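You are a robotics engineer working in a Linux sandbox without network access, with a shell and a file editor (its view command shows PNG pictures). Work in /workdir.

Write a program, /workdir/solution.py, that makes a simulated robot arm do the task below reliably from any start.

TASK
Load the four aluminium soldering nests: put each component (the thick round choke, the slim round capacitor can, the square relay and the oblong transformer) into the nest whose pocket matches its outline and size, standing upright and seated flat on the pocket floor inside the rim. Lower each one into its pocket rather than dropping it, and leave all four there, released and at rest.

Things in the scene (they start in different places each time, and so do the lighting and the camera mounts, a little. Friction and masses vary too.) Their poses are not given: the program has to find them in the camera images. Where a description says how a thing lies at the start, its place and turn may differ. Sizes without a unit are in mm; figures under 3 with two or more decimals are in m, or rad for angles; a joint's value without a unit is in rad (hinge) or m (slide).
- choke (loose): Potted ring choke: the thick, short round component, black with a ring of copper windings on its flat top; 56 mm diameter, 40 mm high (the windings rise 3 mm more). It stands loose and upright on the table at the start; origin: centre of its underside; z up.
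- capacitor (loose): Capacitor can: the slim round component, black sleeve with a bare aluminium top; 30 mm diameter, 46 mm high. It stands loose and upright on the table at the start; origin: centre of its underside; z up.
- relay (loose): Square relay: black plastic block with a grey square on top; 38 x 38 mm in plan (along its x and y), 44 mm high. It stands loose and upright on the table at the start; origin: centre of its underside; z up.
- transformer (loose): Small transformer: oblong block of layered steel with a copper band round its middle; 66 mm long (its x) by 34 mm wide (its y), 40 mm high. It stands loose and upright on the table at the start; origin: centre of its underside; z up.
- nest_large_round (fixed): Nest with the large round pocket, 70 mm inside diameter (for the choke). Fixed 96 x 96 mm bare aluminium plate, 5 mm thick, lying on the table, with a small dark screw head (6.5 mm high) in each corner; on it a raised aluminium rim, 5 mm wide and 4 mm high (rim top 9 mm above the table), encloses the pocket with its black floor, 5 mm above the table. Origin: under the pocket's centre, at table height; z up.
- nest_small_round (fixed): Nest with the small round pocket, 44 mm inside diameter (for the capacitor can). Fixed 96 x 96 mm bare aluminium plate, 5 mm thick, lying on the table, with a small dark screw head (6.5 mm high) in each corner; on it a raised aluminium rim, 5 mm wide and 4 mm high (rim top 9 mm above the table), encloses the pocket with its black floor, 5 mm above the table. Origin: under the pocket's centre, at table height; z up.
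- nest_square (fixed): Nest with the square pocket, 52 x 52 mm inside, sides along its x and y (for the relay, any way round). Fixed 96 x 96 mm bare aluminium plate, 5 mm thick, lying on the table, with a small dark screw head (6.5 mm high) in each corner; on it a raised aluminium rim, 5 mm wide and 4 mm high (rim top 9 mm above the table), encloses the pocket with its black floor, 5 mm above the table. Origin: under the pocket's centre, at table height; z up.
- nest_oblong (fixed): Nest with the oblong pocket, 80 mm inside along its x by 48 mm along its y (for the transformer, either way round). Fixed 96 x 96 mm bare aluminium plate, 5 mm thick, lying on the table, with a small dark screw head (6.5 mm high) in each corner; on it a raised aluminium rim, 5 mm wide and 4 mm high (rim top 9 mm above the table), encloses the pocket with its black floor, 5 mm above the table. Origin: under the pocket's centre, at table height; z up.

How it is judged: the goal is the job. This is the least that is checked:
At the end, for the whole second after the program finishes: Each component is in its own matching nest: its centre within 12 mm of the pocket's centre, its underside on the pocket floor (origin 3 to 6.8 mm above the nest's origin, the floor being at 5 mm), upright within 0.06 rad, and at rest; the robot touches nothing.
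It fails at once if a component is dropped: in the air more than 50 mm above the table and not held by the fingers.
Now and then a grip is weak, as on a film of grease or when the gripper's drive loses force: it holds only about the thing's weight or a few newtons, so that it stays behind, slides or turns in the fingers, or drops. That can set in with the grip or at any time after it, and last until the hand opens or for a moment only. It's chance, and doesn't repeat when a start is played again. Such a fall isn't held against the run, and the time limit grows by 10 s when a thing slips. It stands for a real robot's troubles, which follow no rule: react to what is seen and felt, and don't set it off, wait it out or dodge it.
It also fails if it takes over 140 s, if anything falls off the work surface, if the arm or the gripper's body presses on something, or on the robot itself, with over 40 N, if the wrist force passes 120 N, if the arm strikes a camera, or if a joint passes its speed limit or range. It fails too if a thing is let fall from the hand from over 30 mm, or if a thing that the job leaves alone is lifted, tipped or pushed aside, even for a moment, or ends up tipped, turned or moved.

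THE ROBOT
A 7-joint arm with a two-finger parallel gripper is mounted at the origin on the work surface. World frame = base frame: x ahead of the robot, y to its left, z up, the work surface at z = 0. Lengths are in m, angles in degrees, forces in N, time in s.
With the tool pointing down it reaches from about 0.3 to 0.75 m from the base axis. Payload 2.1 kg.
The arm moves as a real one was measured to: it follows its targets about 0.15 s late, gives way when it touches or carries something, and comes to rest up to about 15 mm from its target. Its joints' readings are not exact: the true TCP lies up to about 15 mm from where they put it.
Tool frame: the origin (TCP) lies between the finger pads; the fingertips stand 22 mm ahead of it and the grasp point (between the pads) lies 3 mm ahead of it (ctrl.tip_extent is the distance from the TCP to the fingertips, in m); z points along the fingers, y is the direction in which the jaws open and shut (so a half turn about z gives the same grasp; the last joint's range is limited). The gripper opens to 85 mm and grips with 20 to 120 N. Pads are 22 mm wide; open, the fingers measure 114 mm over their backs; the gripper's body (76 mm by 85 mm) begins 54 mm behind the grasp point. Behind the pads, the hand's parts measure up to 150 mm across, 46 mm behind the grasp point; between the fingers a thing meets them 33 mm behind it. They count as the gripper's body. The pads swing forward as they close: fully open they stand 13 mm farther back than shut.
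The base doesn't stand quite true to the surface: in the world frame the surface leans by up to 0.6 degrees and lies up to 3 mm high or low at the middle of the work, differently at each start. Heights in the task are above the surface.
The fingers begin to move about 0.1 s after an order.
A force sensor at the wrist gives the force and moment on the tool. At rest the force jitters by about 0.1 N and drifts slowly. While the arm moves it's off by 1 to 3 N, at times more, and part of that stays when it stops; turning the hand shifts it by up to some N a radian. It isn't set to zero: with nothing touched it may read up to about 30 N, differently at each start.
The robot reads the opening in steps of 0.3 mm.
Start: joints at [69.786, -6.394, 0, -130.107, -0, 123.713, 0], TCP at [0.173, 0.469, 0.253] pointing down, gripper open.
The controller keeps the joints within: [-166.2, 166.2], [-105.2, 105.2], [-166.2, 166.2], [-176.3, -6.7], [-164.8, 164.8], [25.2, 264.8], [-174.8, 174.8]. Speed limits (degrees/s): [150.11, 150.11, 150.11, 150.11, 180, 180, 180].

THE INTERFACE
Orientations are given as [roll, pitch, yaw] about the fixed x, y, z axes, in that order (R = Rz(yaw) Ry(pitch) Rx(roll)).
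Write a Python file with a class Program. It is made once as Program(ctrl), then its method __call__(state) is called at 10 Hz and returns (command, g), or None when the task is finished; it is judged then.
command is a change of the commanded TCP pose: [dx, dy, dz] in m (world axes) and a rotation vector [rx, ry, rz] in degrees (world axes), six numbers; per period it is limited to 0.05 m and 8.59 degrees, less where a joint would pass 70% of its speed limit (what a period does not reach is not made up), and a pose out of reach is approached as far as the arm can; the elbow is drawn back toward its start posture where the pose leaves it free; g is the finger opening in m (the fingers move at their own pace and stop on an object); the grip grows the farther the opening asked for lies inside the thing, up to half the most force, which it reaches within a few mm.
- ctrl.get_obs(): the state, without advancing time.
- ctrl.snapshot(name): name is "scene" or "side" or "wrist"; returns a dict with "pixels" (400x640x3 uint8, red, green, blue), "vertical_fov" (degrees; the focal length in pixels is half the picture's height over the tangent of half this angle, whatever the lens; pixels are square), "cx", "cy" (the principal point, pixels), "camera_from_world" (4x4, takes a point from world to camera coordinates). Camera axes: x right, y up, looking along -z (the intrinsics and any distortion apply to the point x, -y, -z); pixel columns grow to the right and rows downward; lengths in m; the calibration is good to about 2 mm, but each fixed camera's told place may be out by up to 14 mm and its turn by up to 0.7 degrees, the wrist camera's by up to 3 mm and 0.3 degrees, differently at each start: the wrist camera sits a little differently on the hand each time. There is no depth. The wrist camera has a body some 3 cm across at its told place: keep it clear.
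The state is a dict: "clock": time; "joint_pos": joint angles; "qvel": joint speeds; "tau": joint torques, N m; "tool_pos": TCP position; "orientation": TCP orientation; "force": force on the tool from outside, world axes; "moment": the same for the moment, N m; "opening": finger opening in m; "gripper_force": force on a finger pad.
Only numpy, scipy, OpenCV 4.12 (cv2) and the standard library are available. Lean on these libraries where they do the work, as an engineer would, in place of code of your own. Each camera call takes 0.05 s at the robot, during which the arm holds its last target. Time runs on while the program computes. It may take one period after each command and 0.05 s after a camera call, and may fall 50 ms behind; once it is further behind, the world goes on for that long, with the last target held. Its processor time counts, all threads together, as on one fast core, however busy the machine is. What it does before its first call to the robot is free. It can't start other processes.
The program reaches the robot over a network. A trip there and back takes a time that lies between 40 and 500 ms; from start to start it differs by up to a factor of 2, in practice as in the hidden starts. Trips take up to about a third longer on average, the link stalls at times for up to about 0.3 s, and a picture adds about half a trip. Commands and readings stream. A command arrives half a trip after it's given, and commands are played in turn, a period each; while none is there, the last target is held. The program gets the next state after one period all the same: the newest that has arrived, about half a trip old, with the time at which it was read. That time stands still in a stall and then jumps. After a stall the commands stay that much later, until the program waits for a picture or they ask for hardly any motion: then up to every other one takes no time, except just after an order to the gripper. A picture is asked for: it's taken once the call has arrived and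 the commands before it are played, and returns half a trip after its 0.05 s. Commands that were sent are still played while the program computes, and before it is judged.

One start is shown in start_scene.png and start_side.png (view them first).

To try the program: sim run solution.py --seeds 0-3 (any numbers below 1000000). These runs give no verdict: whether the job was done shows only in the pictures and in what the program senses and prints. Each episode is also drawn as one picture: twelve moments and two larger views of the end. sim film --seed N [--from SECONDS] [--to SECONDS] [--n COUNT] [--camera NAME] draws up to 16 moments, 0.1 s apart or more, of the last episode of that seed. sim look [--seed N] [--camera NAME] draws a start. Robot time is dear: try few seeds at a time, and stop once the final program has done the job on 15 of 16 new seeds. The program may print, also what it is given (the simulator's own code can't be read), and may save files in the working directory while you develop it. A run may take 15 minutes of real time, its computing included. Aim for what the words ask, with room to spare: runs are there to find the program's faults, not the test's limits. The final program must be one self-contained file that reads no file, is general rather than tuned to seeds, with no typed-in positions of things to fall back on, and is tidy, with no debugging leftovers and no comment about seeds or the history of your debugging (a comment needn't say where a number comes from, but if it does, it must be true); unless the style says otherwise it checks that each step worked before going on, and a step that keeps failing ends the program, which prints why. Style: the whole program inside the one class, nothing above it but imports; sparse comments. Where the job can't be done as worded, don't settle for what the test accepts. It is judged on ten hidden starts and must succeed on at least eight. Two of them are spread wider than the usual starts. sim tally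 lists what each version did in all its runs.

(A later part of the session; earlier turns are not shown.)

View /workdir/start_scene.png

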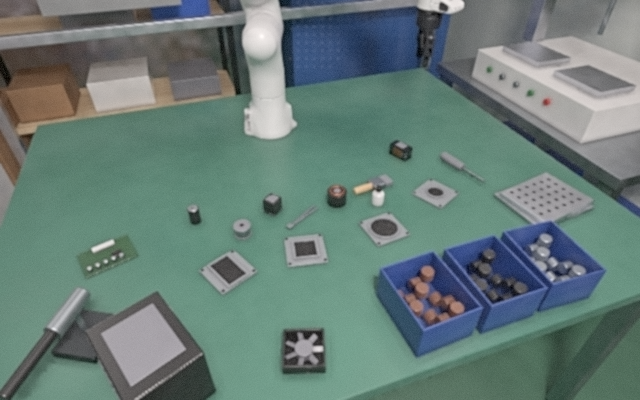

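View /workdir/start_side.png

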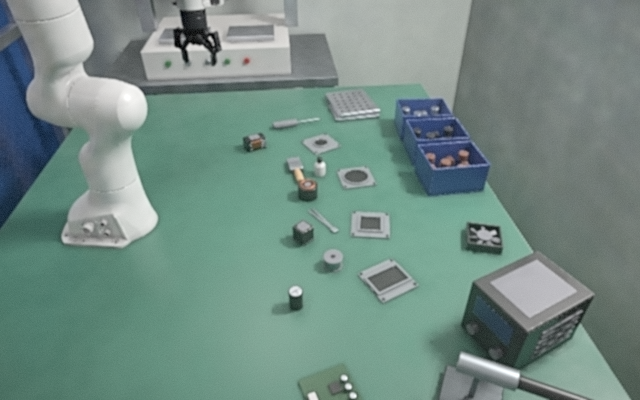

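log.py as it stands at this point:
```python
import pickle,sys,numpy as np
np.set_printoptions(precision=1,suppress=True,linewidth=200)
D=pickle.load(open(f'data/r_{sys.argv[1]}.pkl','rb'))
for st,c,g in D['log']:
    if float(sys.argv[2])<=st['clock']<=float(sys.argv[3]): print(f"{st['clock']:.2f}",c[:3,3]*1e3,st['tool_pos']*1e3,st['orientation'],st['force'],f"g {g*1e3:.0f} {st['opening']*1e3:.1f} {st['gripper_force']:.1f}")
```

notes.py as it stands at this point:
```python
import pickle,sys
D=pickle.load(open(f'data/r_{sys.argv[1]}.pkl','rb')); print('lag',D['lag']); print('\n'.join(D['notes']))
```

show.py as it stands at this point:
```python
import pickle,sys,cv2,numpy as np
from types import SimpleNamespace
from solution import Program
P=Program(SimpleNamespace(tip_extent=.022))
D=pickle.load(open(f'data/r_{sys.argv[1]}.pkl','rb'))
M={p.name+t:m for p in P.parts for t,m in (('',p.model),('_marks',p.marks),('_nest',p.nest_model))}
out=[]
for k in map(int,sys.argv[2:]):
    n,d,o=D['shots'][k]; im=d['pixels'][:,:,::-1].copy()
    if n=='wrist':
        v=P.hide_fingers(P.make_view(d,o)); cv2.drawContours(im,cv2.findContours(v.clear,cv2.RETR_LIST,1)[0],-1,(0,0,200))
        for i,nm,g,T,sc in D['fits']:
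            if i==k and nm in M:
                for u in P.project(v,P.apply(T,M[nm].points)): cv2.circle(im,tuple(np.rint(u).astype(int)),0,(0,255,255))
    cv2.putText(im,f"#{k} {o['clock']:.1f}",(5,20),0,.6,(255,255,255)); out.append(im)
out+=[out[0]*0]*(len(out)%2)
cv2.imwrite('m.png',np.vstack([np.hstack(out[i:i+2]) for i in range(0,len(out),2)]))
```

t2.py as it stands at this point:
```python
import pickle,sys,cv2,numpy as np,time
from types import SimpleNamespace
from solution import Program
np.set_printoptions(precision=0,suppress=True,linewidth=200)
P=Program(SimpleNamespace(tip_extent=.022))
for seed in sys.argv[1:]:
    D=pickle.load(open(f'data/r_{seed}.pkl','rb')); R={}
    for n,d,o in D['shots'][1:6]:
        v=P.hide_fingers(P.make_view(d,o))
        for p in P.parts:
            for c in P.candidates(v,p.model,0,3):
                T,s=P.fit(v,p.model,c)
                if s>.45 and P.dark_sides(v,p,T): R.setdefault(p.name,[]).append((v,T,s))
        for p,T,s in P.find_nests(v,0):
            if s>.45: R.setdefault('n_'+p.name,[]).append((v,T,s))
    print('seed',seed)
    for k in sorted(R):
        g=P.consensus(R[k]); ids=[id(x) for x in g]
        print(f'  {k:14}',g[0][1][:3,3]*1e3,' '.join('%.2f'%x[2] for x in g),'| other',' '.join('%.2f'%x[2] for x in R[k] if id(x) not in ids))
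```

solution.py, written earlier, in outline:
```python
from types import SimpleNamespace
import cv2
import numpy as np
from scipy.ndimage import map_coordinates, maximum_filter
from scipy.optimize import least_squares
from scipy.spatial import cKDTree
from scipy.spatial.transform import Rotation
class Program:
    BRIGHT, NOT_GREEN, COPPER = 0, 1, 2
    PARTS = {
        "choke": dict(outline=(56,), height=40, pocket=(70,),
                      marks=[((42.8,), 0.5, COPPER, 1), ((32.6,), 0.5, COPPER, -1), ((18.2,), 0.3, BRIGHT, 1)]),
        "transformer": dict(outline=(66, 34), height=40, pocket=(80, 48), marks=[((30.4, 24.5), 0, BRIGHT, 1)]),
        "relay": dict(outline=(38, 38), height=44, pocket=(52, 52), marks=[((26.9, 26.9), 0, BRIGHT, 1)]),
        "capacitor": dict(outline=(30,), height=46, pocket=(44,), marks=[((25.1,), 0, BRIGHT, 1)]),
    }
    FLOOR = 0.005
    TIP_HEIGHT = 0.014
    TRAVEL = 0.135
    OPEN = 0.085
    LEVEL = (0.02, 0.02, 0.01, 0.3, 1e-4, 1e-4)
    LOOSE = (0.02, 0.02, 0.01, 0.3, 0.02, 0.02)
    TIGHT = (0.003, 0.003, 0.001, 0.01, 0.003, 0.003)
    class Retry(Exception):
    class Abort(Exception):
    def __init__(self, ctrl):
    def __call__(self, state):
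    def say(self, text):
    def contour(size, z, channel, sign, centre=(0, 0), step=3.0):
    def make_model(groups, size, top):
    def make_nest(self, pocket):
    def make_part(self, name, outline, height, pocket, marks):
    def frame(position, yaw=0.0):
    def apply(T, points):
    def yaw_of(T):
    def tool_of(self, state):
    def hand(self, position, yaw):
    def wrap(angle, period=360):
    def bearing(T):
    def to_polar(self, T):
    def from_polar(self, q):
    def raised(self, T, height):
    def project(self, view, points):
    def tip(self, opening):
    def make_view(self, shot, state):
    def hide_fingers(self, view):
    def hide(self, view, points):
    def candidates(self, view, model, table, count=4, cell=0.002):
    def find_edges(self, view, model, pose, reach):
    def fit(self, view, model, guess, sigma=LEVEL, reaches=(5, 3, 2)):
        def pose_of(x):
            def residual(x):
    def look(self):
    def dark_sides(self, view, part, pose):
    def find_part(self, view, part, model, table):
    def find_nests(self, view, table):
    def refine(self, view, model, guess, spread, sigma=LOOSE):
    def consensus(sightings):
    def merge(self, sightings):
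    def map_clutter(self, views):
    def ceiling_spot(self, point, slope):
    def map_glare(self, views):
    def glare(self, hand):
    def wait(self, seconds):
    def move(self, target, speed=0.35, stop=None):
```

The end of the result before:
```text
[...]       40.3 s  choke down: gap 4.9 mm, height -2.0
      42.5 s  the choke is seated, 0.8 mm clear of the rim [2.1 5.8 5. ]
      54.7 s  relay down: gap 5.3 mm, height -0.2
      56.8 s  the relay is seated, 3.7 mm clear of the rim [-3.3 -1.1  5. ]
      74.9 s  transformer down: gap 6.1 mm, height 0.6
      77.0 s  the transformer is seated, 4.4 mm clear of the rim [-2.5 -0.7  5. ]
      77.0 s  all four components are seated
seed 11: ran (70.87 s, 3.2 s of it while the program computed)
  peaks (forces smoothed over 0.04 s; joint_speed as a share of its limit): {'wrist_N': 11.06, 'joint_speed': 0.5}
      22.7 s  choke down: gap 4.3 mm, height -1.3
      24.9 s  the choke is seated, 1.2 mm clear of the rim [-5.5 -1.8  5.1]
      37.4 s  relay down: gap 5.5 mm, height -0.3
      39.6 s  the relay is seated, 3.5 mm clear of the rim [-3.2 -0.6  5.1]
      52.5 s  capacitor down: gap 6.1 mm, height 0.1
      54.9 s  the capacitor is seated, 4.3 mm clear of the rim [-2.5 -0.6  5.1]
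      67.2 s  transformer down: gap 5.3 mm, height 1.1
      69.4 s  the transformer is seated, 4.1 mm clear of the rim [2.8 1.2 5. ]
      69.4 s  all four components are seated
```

```bash
cd /workdir; cat > t4.py <<'E'
import pickle,sys,cv2,numpy as np
from types import SimpleNamespace
from solution import Program
np.set_printoptions(precision=1,suppress=True,linewidth=200)
P=Program(SimpleNamespace(tip_extent=.022)); out=[]
for seed in sys.argv[1:]:
    D=pickle.load(open(f'data/r_{seed}.pkl','rb')); row=[]
    for p in P.parts:
        F=[f for f in D['fits'] if f[1]==p.name+'_marks' and D['shots'][f[0]][2]['gripper_force']>5]
        i,nm,g,T,sc=F[-2]; n,d,o=D['shots'][i]; v=P.make_view(d,o)
        im=cv2.resize(cv2.convertScaleAbs(d['pixels'][...,::-1],alpha=1.7),None,fx=3,fy=3,interpolation=2)
        for u in P.project(v,P.apply(T,p.base)): cv2.circle(im,tuple(np.rint(u*3+1).astype(int)),1,(0,255,255))
        print(seed,p.name,np.degrees((np.linalg.inv(v.tool)@T)[:2,2]))
        row.append(im[510:860,770:1170])
    out.append(np.hstack(row))
cv2.imwrite('m.png',np.vstack(out))
E
python3 t4.py 10 11 9
```

View /workdir/m.png

```text
10 choke [-2.3 -1.1]
10 transformer [-1.6  0.1]
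10 relay [-1.2 -0.1]
10 capacitor [-0.7 -1.3]
11 choke [-2.6 -0.9]
11 transformer [-2.6 -0.4]
11 relay [-0.8 -0.9]
11 capacitor [-1.9 -0.5]
9 choke [-2.  -0.4]
9 transformer [-0.8 -1.3]
9 relay [-0.9  0.5]
9 capacitor [-0.1 -1.3]
```

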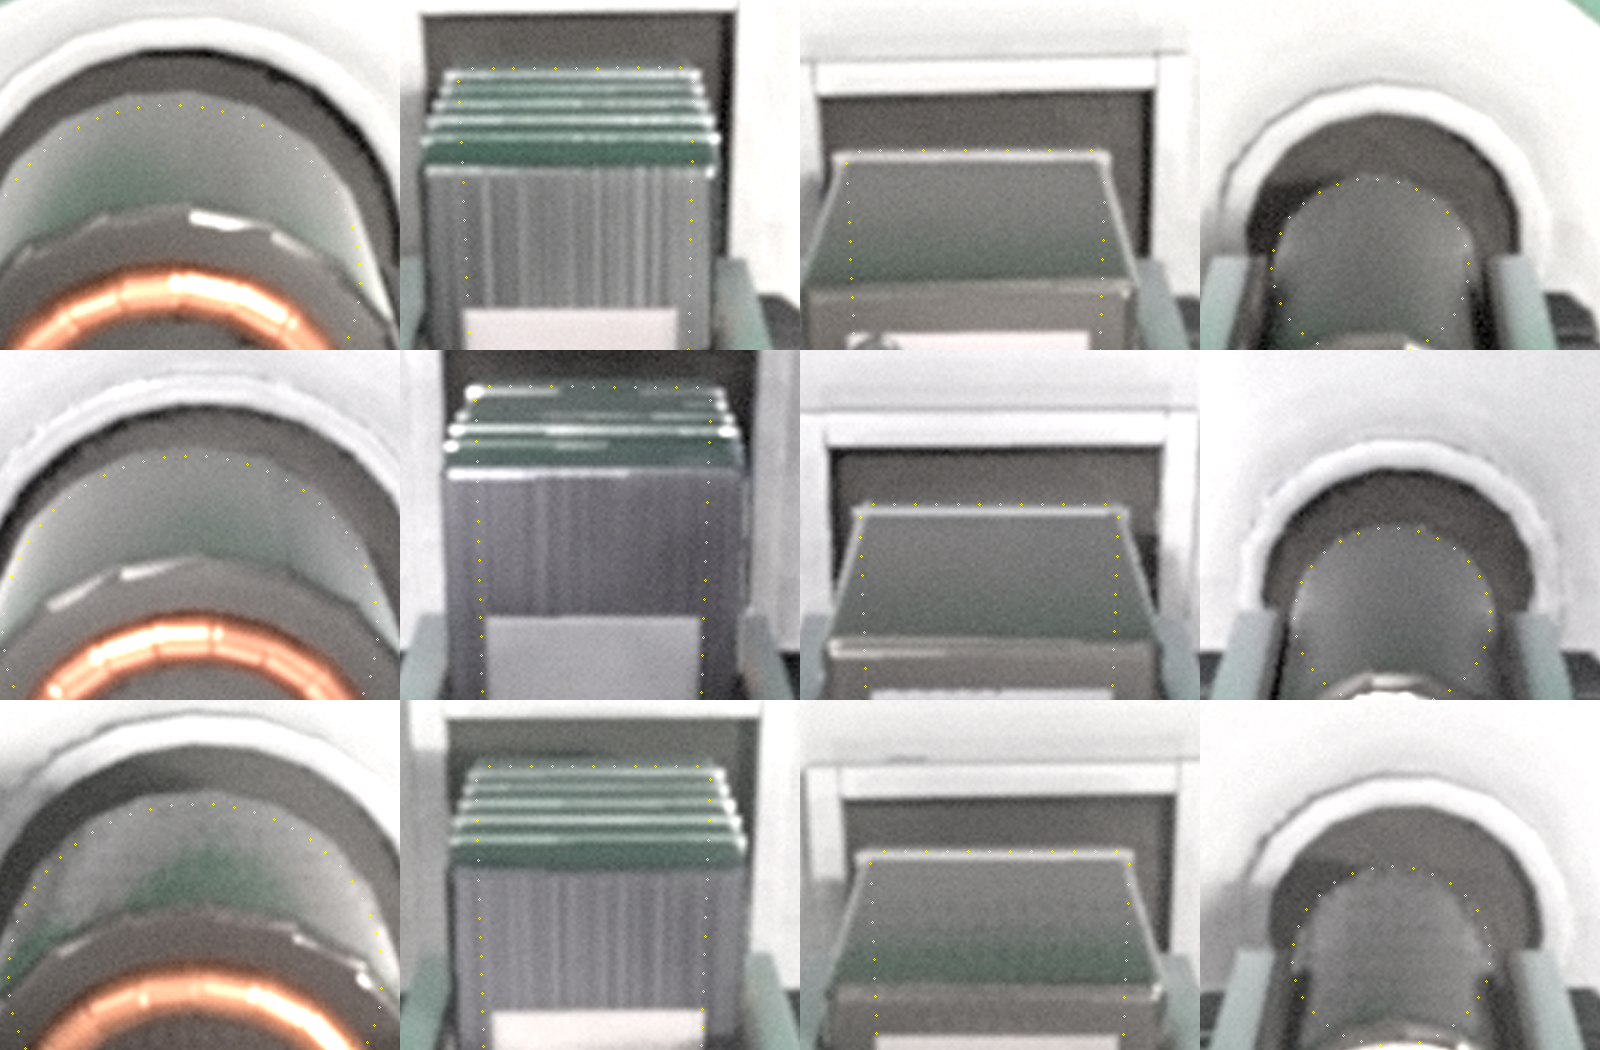

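```bash
cd /workdir; cat > t5.py <<'E'
import pickle,sys,cv2,numpy as np
from types import SimpleNamespace
from solution import Program
np.set_printoptions(precision=1,suppress=True,linewidth=200)
P=Program(SimpleNamespace(tip_extent=.022)); R=[]; C=[]
for seed in sys.argv[1:]:
    D=pickle.load(open(f'data/r_{seed}.pkl','rb'))
    for p in P.parts:
        F=[f for f in D['fits'] if f[1]==p.name+'_marks' and D['shots'][f[0]][2]['gripper_force']>5][-3:]
        N=[[g for g in D['fits'] if g[1]==p.name+'_nest' and g[0]==f[0]][0] for f in F]
        rot=P.frame((0,0,0),P.bearing(N[0][3]))[:3,:3]
        last=[g for g in D['fits'] if g[1]==p.name+'_nest'][-1]
        R.append(np.concatenate([(f[3]-n[3])[:3,3]@rot*1e3 for f,n in zip(F,N)]+[(last[3]-N[-1][3])[:3,3]@rot*1e3]))
        if p.name=='choke': C.append((D['shots'][F[-1][0]],F[-1][3],N[-1][3]))
R=np.array(R); print(R.mean(0),R.std(0),sep='\n')
for o,i,c,r,rc in [(42.8,32.6,18.2,.5,.3),(42.3,32.2,18,.5,.3),(42.3,32.2,18,1.5,.3),(42.3,32.2,18,0,.3),(42.3,32.2,18,.5,1.3),(42.3,32.2,18,2.5,.3)]:
    p=P.make_part('c',(56,),40,(70,),[((o,),r,2,1),((i,),r,2,-1),((c,),rc,0,1)]); out=[]
    for (n,d,ob),T,N in C:
        v=P.make_view(d,ob); B,s=P.fit(v,p.marks,T,(.01,.01,.01,.05,.05,.05),(4,2,2)); ti=np.linalg.inv(v.tool)
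        out.append([np.degrees((ti@B)[0,2]),((ti@B)-(ti@T))[0,3]*1e3,(B-N)[2,3]*1e3-5,s*10])
    print(o,i,c,r,rc,np.mean(out,0),np.std(out,0))
E
python3 t5.py 4 7 8 9 10 11
```

```text
[-1.5 -1.7 39.5 -1.1 -1.  19.9 -1.2 -0.6  4.8  0.4 -2.5 -0.1]
[1.  0.9 0.9 0.5 0.5 0.7 0.7 0.5 0.9 0.2 0.2 0.3]
42.8 32.6 18.2 0.5 0.3 [-2.2 -0.  -1.5  9.8] [0.6 0.  0.3 0.2]
42.3 32.2 18 0.5 0.3 [-2.2 -0.9 -0.2  9.8] [0.6 0.1 0.3 0.2]
42.3 32.2 18 1.5 0.3 [-1.8 -1.  -1.   9.8] [0.6 0.3 0.3 0.2]
42.3 32.2 18 0 0.3 [-2.5 -0.6  0.   9.8] [0.6 0.2 0.2 0.2]
42.3 32.2 18 0.5 1.3 [-2.9 -0.2 -0.7  9.8] [0.7 0.1 0.2 0.2]
42.3 32.2 18 2.5 0.3 [-2.1 -0.6 -2.3  8.5] [0.5 0.3 0.3 0.5]
```

```bash
cd /workdir; cat > weak.py <<'E'
import pickle,sys,numpy as np
for seed in sys.argv[1:]:
    D=pickle.load(open(f'data/r_{seed}.pkl','rb')); L=D['log']; runs=[]; cur=None
    for k,(st,c,g) in enumerate(L):
        if k>8 and all(l[2]<st['opening']-.004 for l in L[k-8:k+1]):
            if cur is None: cur=[]; runs.append(cur)
            cur.append((st['clock'],st['gripper_force']))
        else: cur=None
    print(seed,[(round(r[0][0]),round(min(x[1] for x in r)),round(max(x[1] for x in r))) for r in runs])
    for nm in ('choke','relay','capacitor','transformer'):
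        print('    ',nm,[n.split('tool ')[1].split(' tilt')[0] for n in D['notes'] if nm+'_marks' in n][:4:3],end='')
    print()
E
python3 weak.py 1 2 3 4 5 7 8 9 10 11; python3 log.py 3 81 84.5
python3 - <<'E'
import pickle,cv2,numpy as np
out=[]
for s in (4,7,10,11):
    D=pickle.load(open(f'/workdir/data/r_{s}.pkl','rb')); im=np.zeros((150,280),'u1'); c=D['clutter']
    im[np.rint((c[:,0]-.1)/.005).astype(int),np.rint((c[:,1]+.7)/.005).astype(int)]=c[:,2]/.077*255
    out.append(np.hstack([cv2.resize(cv2.applyColorMap(im,cv2.COLORMAP_TURBO),(747,400),interpolation=0),D['shots'][3][1]['pixels'][...,::-1]]))
cv2.imwrite('/workdir/m.png',np.vstack(out))
E
```

View /workdir/m.png

```text
1 [(16, 64, 65), (34, 11, 68), (51, 61, 61), (68, 59, 60)]
     choke ['[ 2.2  1.1 28.6]', '[ 3.   1.9 29.2]']     relay ['[-0.1  4.1 32.3]', '[-0.8  3.8 31.9]']     capacitor ['[ 2.3  2.4 36.3]']     transformer ['[-0.4  3.2 35.8]', '[-0.5  2.3 35.7]']
2 [(27, 65, 65), (43, 5, 62), (60, 23, 62), (75, 63, 63)]
     choke ['[ 1.2  1.5 31.1]', '[ 2.   1.9 31.7]']     relay ['[-1.4  0.6 35.3]', '[-1.5  0.7 34.9]']     capacitor ['[ 3.2 -0.3 40.2]', '[ 3.  -0.1 40.4]']     transformer ['[ 7.6  0.3 40.4]', '[ 8.1  0.2 40.4]']
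3 [(33, 59, 59), (50, 35, 37), (66, 10, 72), (83, 3, 6), (93, 61, 61)]
     choke ['[ 0.6 -0.1 32.1]', '[ 0.6 -0.2 32. ]']     relay ['[ 1.   1.5 37.3]', '[ 1.2  1.1 37.4]']     capacitor ['[ 4.9 -0.  39.2]', '[ 3.7  0.2 38.6]']     transformer ['[-1.8 -0.4 36.6]', '[-1.7 -0.5 36.7]']
4 [(15, 59, 63), (30, 61, 61), (46, 65, 65), (62, 61, 62)]
     choke ['[ 3.3  1.1 31.9]', '[ 3.8  1.6 32.3]']     relay ['[ 2.4  1.  34.2]', '[ 2.6  1.1 34.2]']     capacitor ['[ 3.1  0.5 36. ]', '[ 3.4  0.7 36.3]']     transformer ['[ 0.8  0.7 35.9]', '[ 0.8  1.1 35.8]']
5 [(34, 61, 62), (49, 59, 60), (63, 65, 65), (80, 61, 61)]
     choke ['[ 2.2  0.6 31.6]', '[ 2.2  0.2 31.9]']     relay ['[ 2.3 -0.  34.1]', '[ 2.2 -0.  34. ]']     capacitor ['[ 1.4 -0.5 37. ]', '[ 1.2 -0.1 37.2]']     transformer ['[ 4.   0.1 37.9]', '[ 3.6  0.3 37.6]']
7 [(16, 64, 65), (33, 59, 60), (51, 61, 62), (70, 36, 61)]
     choke ['[ 4.   2.2 32.5]', '[ 4.4  2.1 32.7]']     relay ['[ 0.2  0.4 34.6]', '[ 0.1  1.  34.8]']     capacitor ['[ 2.1  1.5 36.7]', '[ 1.6  1.5 36.9]']     transformer ['[-0.2  1.8 32.8]', '[-1.1  1.2 32.5]']
8 [(16, 64, 66), (32, 59, 59), (48, 36, 62), (67, 62, 63)]
     choke ['[ 2.4  1.9 31.7]', '[ 2.   2.3 31.5]']     relay ['[-0.3  1.6 35.7]', '[-0.4  2.2 35. ]']     capacitor ['[ 2.5  1.3 37. ]', '[ 2.5  1.  37. ]']     transformer ['[ 5.1  2.2 36.3]', '[ 5.2  2.3 36.3]']
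9 [(16, 31, 65), (32, 61, 62), (49, 62, 62), (64, 59, 59)]
     choke ['[ 3.4 -0.8 32.8]', '[ 3.5 -0.4 33. ]']     relay ['[ 2.9 -1.5 34.8]', '[ 2.4 -1.3 35.2]']     capacitor ['[ 1.1 -0.3 36. ]', '[ 0.8  0.3 36. ]']     transformer ['[ 4.3  0.1 36.8]', '[ 4.4  0.  37. ]']
10 [(15, 16, 59), (32, 64, 65), (48, 61, 64), (66, 61, 62)]
     choke ['[ 2.8  3.1 31.4]', '[ 3.5  3.  31.9]']     relay ['[ 2.2  1.6 35.1]', '[ 2.2  2.3 35.3]']     capacitor ['[ 2.9  2.7 36.3]', '[ 2.8  3.7 35.5]']     transformer ['[-10.1   1.2  62.4]', '[ 4.   2.2 35.9]']
11 [(15, 65, 65), (30, 61, 64), (45, 59, 59), (60, 60, 61)]
     choke ['[ 4.   0.1 32.8]', '[ 3.8  0.4 32.7]']     relay ['[ 2.7  0.7 35.2]', '[ 3.3  0.5 35.4]']     capacitor ['[ 3.3 -0.6 36.9]', '[ 3.8  0.  37.5]']     transformer ['[-0.5 -0.1 36.8]', '[-0.6  0.1 36.3]']
81.07 [ 446.9 -173.6   44.8] [ 442.9 -174.4   72.9] [-180.     0.1  -82.5] [ 1.3 -0.9  1.6] g 64 64.1 0.0
81.16 [ 447.  -173.6   40.2] [ 442.6 -174.3   67.3] [180.    0.1 -82.5] [ 1.5 -0.7  0.5] g 64 64.1 0.0
81.27 [ 447.  -173.6   38.5] [ 442.1 -174.    58.2] [179.9   0.  -82.6] [ 1.6 -1.8  0.5] g 64 64.1 0.0
81.36 [ 447.  -173.6   38.5] [ 441.7 -173.7   50.2] [179.9   0.  -82.7] [ 2.1 -0.1  0.2] g 64 64.1 0.0
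81.47 [ 447.  -173.6   38.5] [ 441.4 -173.5   42.7] [179.9  -0.  -82.8] [ 1.4 -0.1  0. ] g 64 64.1 0.0
81.57 [ 447.  -173.6   38.5] [ 441.3 -173.5   38.7] [179.9  -0.1 -82.8] [ 1.6 -0.7 -0.7] g 64 64.1 0.0
81.66 [ 447.  -173.6   38.5] [ 441.5 -173.6   37.8] [180.   -0.1 -82.8] [ 1.9 -0.5 -0.1] g 64 64.1 0.0
81.77 [ 447.  -173.6   38.5] [ 442.  -173.7   38. ] [-179.9   -0.   -82.9] [ 1.9 -0.5  0.1] g 22 64.1 0.0
81.87 [ 447.  -173.6   38.5] [ 442.2 -173.7   38.1] [-179.9   -0.   -82.9] [ 1.9 -0.7  0.1] g 22 64.1 0.0
81.97 [ 447.  -173.6   38.5] [ 442.3 -173.5   38.1] [-179.9    0.   -82.9] [ 1.8 -0.6  0.3] g 22 64.1 0.0
82.06 [ 447.  -173.6   38.5] [ 442.3 -173.4   38. ] [-179.8    0.1  -82.9] [ 1.9 -0.6  0.2] g 22 52.2 0.0
82.17 [ 447.  -173.6   38.5] [ 442.6 -173.4   38.1] [-179.8    0.1  -82.9] [ 2.  -1.   0.7] g 22 35.9 0.0
82.25 [ 447.  -173.6   38.5] [ 443.8 -173.8   39.4] [-179.6    0.   -82.9] [ 2.9 -1.2 -1.3] g 22 32.9 61.3
82.37 [ 447.  -173.6   44.1] [ 443.4 -173.5   38.5] [-179.7    0.1  -82.9] [ 1.6 -0.4 -0. ] g 22 32.9 61.6
82.44 [ 447.  -173.6   58.5] [ 443.4 -173.5   38.5] [-179.6    0.1  -83. ] [ 1.1 -0.4  3.1] g 22 32.9 61.8
82.56 [ 447.  -173.6   78.3] [ 443.4 -173.5   38.4] [-179.6    0.2  -83. ] [ 1.6 -0.7 -0. ] g 22 33.9 5.8
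82.65 [ 447.  -173.6   99.8] [ 443.6 -173.5   38.5] [-179.6    0.2  -83. ] [ 1.2 -0.7 -0.3] g 22 33.9 5.3
82.77 [ 447.  -173.6  119.5] [ 446.8 -174.6   42.4] [-179.1   -0.   -83. ] [ 0.8 -0.8 -1.6] g 22 33.9 4.8
82.88 [ 447.  -173.6  133.9] [ 452.8 -176.    55.9] [-178.2   -0.3  -83. ] [ 1.6 -1.1 -0.7] g 22 33.9 3.0
82.97 [ 447.  -173.6  133.9] [ 456.6 -176.4   75. ] [-177.8   -0.3  -83. ] [ 1.8 -1.1  0. ] g 22 24.1 0.0
83.07 [ 447.  -173.6  133.9] [ 458.4 -176.3  100.1] [-177.5   -0.3  -83. ] [ 1.7 -0.1  0.1] g 22 22.0 0.0
83.17 [ 447.  -173.6  133.9] [ 457.2 -175.7  123. ] [-177.4   -0.2  -83. ] [ 3.2 -0.1  1.1] g 22 22.0 0.0
83.17 [ 447.  -173.6  133.9] [ 457.2 -175.7  123. ] [-177.4   -0.2  -83. ] [ 3.2 -0.1  1.1] g 22 22.0 0.0
83.37 [ 447.  -173.6  133.9] [ 452.8 -174.7  138.7] [-177.5    0.   -83. ] [ 2.  -0.5  0.5] g 22 22.0 0.0
83.47 [ 447.  -173.6  133.9] [ 450.1 -173.6  135.4] [-177.9    0.2  -83. ] [ 2.2 -1.1 -0.3] g 22 22.0 0.0
83.56 [ 447.  -173.6  133.9] [ 449.3 -173.1  133.7] [-178.1    0.3  -83. ] [ 2.  -0.6  0. ] g 22 22.0 0.0
83.66 [ 447.  -173.6  133.9] [ 449.2 -173.   133.4] [-178.1    0.3  -83. ] [ 2.  -0.7  0.4] g 64 22.0 0.0
83.76 [ 447.  -173.6  133.9] [ 449.2 -173.   133.4] [-178.1    0.3  -83. ] [ 1.8 -0.4  0.1] g 64 22.0 0.0
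83.86 [ 447.  -173.6  133.9] [ 449.2 -173.1  133.4] [-178.1    0.3  -83. ] [ 1.8 -0.5  0.2] g 64 22.0 0.0
83.89 [ 447.  -173.6  133.9] [ 449.2 -173.1  133.4] [-178.1    0.3  -83. ] [ 1.9 -0.6  0.1] g 64 22.0 0.0
83.89 [ 447.  -173.6  133.9] [ 449.2 -173.1  133.4] [-178.1    0.3  -83. ] [ 1.9 -0.6  0.1] g 64 22.0 0.0
84.15 [ 447.  -173.6  133.9] [ 449.2 -173.1  133.4] [-178.1    0.3  -83. ] [ 2.  -0.5  0.3] g 64 50.2 0.0
84.25 [ 447.  -173.6  133.9] [ 449.2 -173.1  133.4] [-178.1    0.3  -83. ] [ 1.9 -0.5  0.2] g 64 63.4 0.0
84.37 [ 447.  -173.6  133.9] [ 449.2 -173.1  133.4] [-178.1    0.3  -83. ] [ 1.9 -0.5  0.3] g 64 64.1 0.0
84.47 [ 447.  -173.6  136.7] [ 449.2 -173.1  133.4] [-178.1    0.3  -83. ] [ 2.1 -0.5  0.1] g 64 64.1 0.0
```

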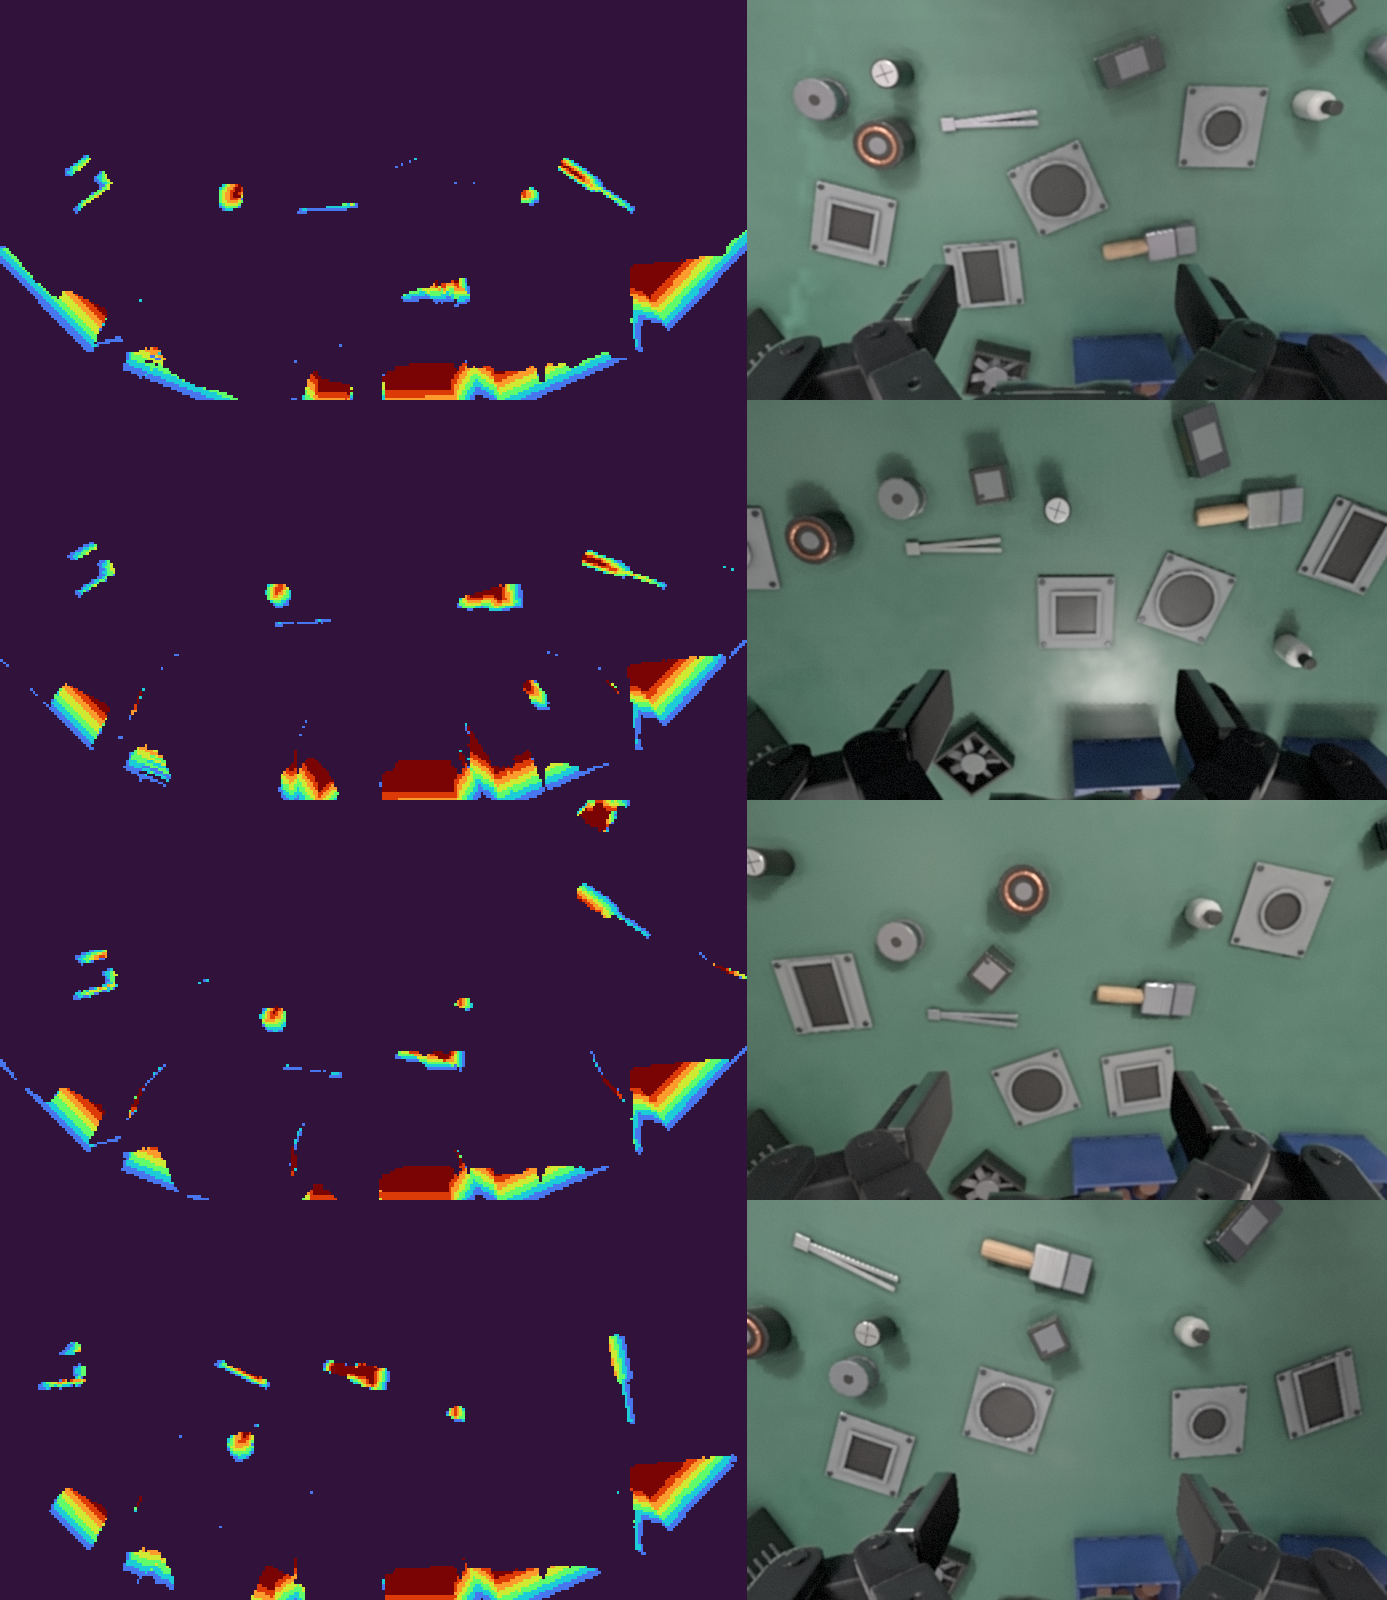

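```bash
cd /workdir; cat > weak.py <<'E'
import pickle,sys,numpy as np
for seed in sys.argv[1:]:
    D=pickle.load(open(f'data/r_{seed}.pkl','rb')); L=D['log']; runs=[]; cur=None
    for k,(st,c,g) in enumerate(L):
        if g<st['opening']-.004 and (cur is not None or st['gripper_force']>1):
            if cur is None: cur=[]; runs.append(cur)
            cur.append((st['clock'],st['gripper_force'],st['tool_pos'][2]*1e3))
        else: cur=None
    for r in runs:
        r=np.array(r); w=np.nonzero(r[2:,1]<45)[0]+2
        if len(w): print(seed,f'grip at {r[0,0]:.1f} held {r[-1,0]-r[0,0]:.1f}; weak {r[w[0],0]-r[0,0]:.1f}..{r[w[-1],0]-r[0,0]:.1f} s at z {r[w[0],2]:.0f}, force {np.median(r[w,1]):.0f}')
E
python3 weak.py 1 2 3 4 5 6 7 8 9 10 11; python3 notes.py 10 | grep -n transf | cut -c1-130
```

```text
1 grip at 34.0 held 9.0; weak 0.3..0.5 s at z 37, force 12
2 grip at 42.7 held 9.3; weak 0.2..0.6 s at z 39, force 6
2 grip at 60.0 held 7.1; weak 1.0..7.1 s at z 134, force 23
3 grip at 49.9 held 6.6; weak 0.3..6.6 s at z 35, force 36
3 grip at 66.1 held 6.7; weak 2.3..2.4 s at z 135, force 18
3 grip at 82.2 held 0.6; weak 0.3..0.6 s at z 38, force 5
7 grip at 69.4 held 9.8; weak 0.4..9.8 s at z 38, force 36
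8 grip at 48.2 held 9.9; weak 0.3..9.9 s at z 39, force 36
9 grip at 15.3 held 8.3; weak 2.3..8.3 s at z 138, force 32
10 grip at 15.1 held 8.4; weak 1.2..8.4 s at z 143, force 16
44:60.6 #24 transformer 0.53 at [384.8 381.4  33.2] d [  1.6 -10.   32.2] tool [-8.7  0.  63.5] tilt [-5.8 12.9] yaw 122.6
45:60.6 #24 transformer_marks 0.79 at [386.5 380.8  34.3] d [  3.3 -10.6  33.3] tool [-10.1   1.2  62.4] tilt [-7.8 13.1] yaw 121.
46:62.3 #25 transformer 0.89 at [377.9 403.    5.2] d [-5.3 11.5  4.2] tool [-43.4  -2.6 129.1] tilt [-0.3  0.2] yaw 122.0
47:70.8 #26 transformer_marks 1.00 at [ 589.  -297.5   85.6] d [ 3.6 -1.8  0.1] tool [ 3.6  2.3 35.6] tilt [-1.9 -0.6] yaw 7.4
48:70.8 #26 transformer_nest 1.00 at [ 574.9 -292.9    3.3] d [0.5 6.2 2.3] tool [-10.6  -3.7 117.8] tilt [0.3 2. ] yaw 6.5
49:72.1 #27 transformer_marks 0.91 at [ 573.3 -291.1   40.5] d [ 0.1 -0.1 -0. ] tool [ 3.7  2.4 35.6] tilt [-0.9 -0.9] yaw 7.3
50:72.1 #27 transformer_nest 0.78 at [ 575.7 -291.2    3.3] d [0.8 1.7 0. ] tool [ 6.3  3.4 72.8] tilt [0.3 2. ] yaw 6.6
51:73.1 #28 transformer_marks 0.97 at [ 574.8 -290.5   24.1] d [ 0.2  0.2 -0.3] tool [ 4.   2.2 35.9] tilt [-1.6 -0.3] yaw 6.7
52:73.1 #28 transformer_nest 0.77 at [ 576.  -290.6    3.3] d [ 0.4  0.6 -0.1] tool [ 5.2  2.4 56.7] tilt [0.4 2. ] yaw 6.5
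53:74.9 #29 transformer_marks 1.00 at [ 575.1 -289.8    8.8] d [-0.2  0.3  0.1] tool [ 3.8  1.9 35.8] tilt [-1.5 -0.6] yaw 6.4
54:74.9 #29 transformer_nest 0.51 at [ 576.  -290.1    3.2] d [-0.   0.5 -0.1] tool [ 4.7  2.3 41.4] tilt [0.4 2. ] yaw 6.5
55:74.9 SAY transformer down: gap 6.1 mm, height 0.6
56:77.0 #30 transformer 0.46 at [ 571.  -293.     9.6] d [-4.1 -3.1  0.9] tool [ -0.3   6.1 108.2] tilt [2.1 0.8] yaw 5.9
57:77.0 #30 transformer_marks 1.00 at [ 572.4 -292.9    9.5] d [-2.7 -3.   0.8] tool [  1.1   6.2 108.4] tilt [0.2 0.6] yaw 6.0
58:77.0 #30 transformer_nest 0.46 at [ 575.1 -292.7    3.1] d [-0.9 -2.6 -0.1] tool [  3.8   6.3 114.8] tilt [0.6 1.6] yaw 6.5
59:77.0 SAY the transformer is seated, 4.4 mm clear of the rim [-2.5 -0.7  5. ]
```

```bash
cd /workdir; python3 show.py 10 24 25 1 2; python3 t2.py 7 8 9 10 11 | cut -c1-100
```

View /workdir/m.png

```text
seed 7
  capacitor      [471. -10.   8.] 1.00 0.98 0.98 | other 0.46 0.46 0.46 0.60
  choke          [ 510. -280.    7.] 0.89 0.89 0.71 | other 
  n_capacitor    [ 513. -396.    1.] 0.94 0.92 | other 
  n_choke        [574. 152.  -1.] 0.96 0.89 0.86 0.85 | other 
  n_relay        [612.  18.  12.] 0.93 0.87 0.85 | other 
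  n_transformer  [513. 352.  -3.] 0.97 0.96 0.76 | other 
  relay          [448. -82.   2.] 0.97 0.95 0.88 | other 0.52 0.47
  transformer    [406. 147.   8.] 1.00 0.96 0.93 | other 0.66 0.49
seed 8
  capacitor      [458. -47.  10.] 1.00 0.93 0.91 | other 0.55 0.59 0.53 0.65 0.59 0.72
  choke          [ 428. -198.   -1.] 1.00 0.92 0.77 | other 
  n_capacitor    [ 627. -209.    2.] 1.00 1.00 0.89 | other 
  n_choke        [675.  -9.  10.] 0.96 0.94 0.94 | other 
  n_relay        [ 462. -407.    9.] 0.98 0.92 | other 
  n_transformer  [617. 330.  12.] 1.00 0.99 0.98 | other 
  relay          [384. 274.   6.] 0.93 0.92 0.83 | other 0.49 0.47
  transformer    [530.   5.   3.] 0.89 0.87 0.81 | other 0.46
seed 9
  capacitor      [570.   2.   3.] 1.00 0.98 0.96 | other 0.45 0.47 0.49 0.56 0.51
  choke          [ 463. -101.    2.] 0.87 0.87 0.82 0.73 | other 
  n_capacitor    [636. 166.  11.] 1.00 0.96 0.94 0.92 | other 
  n_choke        [557. 322.   5.] 1.00 0.96 0.93 | other 
  n_relay        [ 590. -300.   -6.] 1.00 0.98 0.96 | other 
  n_transformer  [680. -82.   3.] 0.98 0.94 0.94 | other 
  relay          [391. 299. -13.] 0.93 0.88 | other 0.58 0.51
  transformer    [ 477. -231.    1.] 0.96 0.82 0.80 | other 0.51
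seed 10
  capacitor      [ 410. -315.    4.] 1.00 0.99 | other 0.52 0.49 0.63 0.49 0.59 0.47
  choke          [453. -47.  -1.] 1.00 0.90 0.83 | other 
  n_capacitor    [487. 268.   9.] 1.00 0.96 0.88 | other 
  n_choke        [726. -33.  10.] 1.00 0.94 0.92 | other 
  n_relay        [709. 106.  -2.] 1.00 0.94 | other 
  n_transformer  [ 575. -301.    0.] 0.94 0.93 0.91 | other 
  relay          [534. -86.  -2.] 0.99 0.96 0.92 0.86 | other 0.49 0.46
  transformer    [385. 393.   7.] 0.94 0.90 | other 0.70 0.46
seed 11
  capacitor      [ 494. -216.    3.] 1.00 0.99 0.96 | other 0.58 0.62 0.59 0.47 0.50 0.46 0.46 0.47
  choke          [ 499. -354.    2.] 0.77 0.65 | other 
  n_capacitor    [618. 190.  -7.] 1.00 0.98 0.96 | other 
  n_choke        [589. -74.  -4.] 1.00 0.98 0.96 0.96 | other 
  n_relay        [ 660. -255.   -9.] 1.00 0.98 0.94 | other 
  n_transformer  [586. 340.   5.] 1.00 1.00 0.98 | other 
  relay          [511. -17.   0.] 0.95 0.92 0.91 | other 0.50 0.50 0.50
  transformer    [388. 191.  -1.] 1.00 0.98 0.93 | other 0.52 0.50 0.56 0.45 0.45
```

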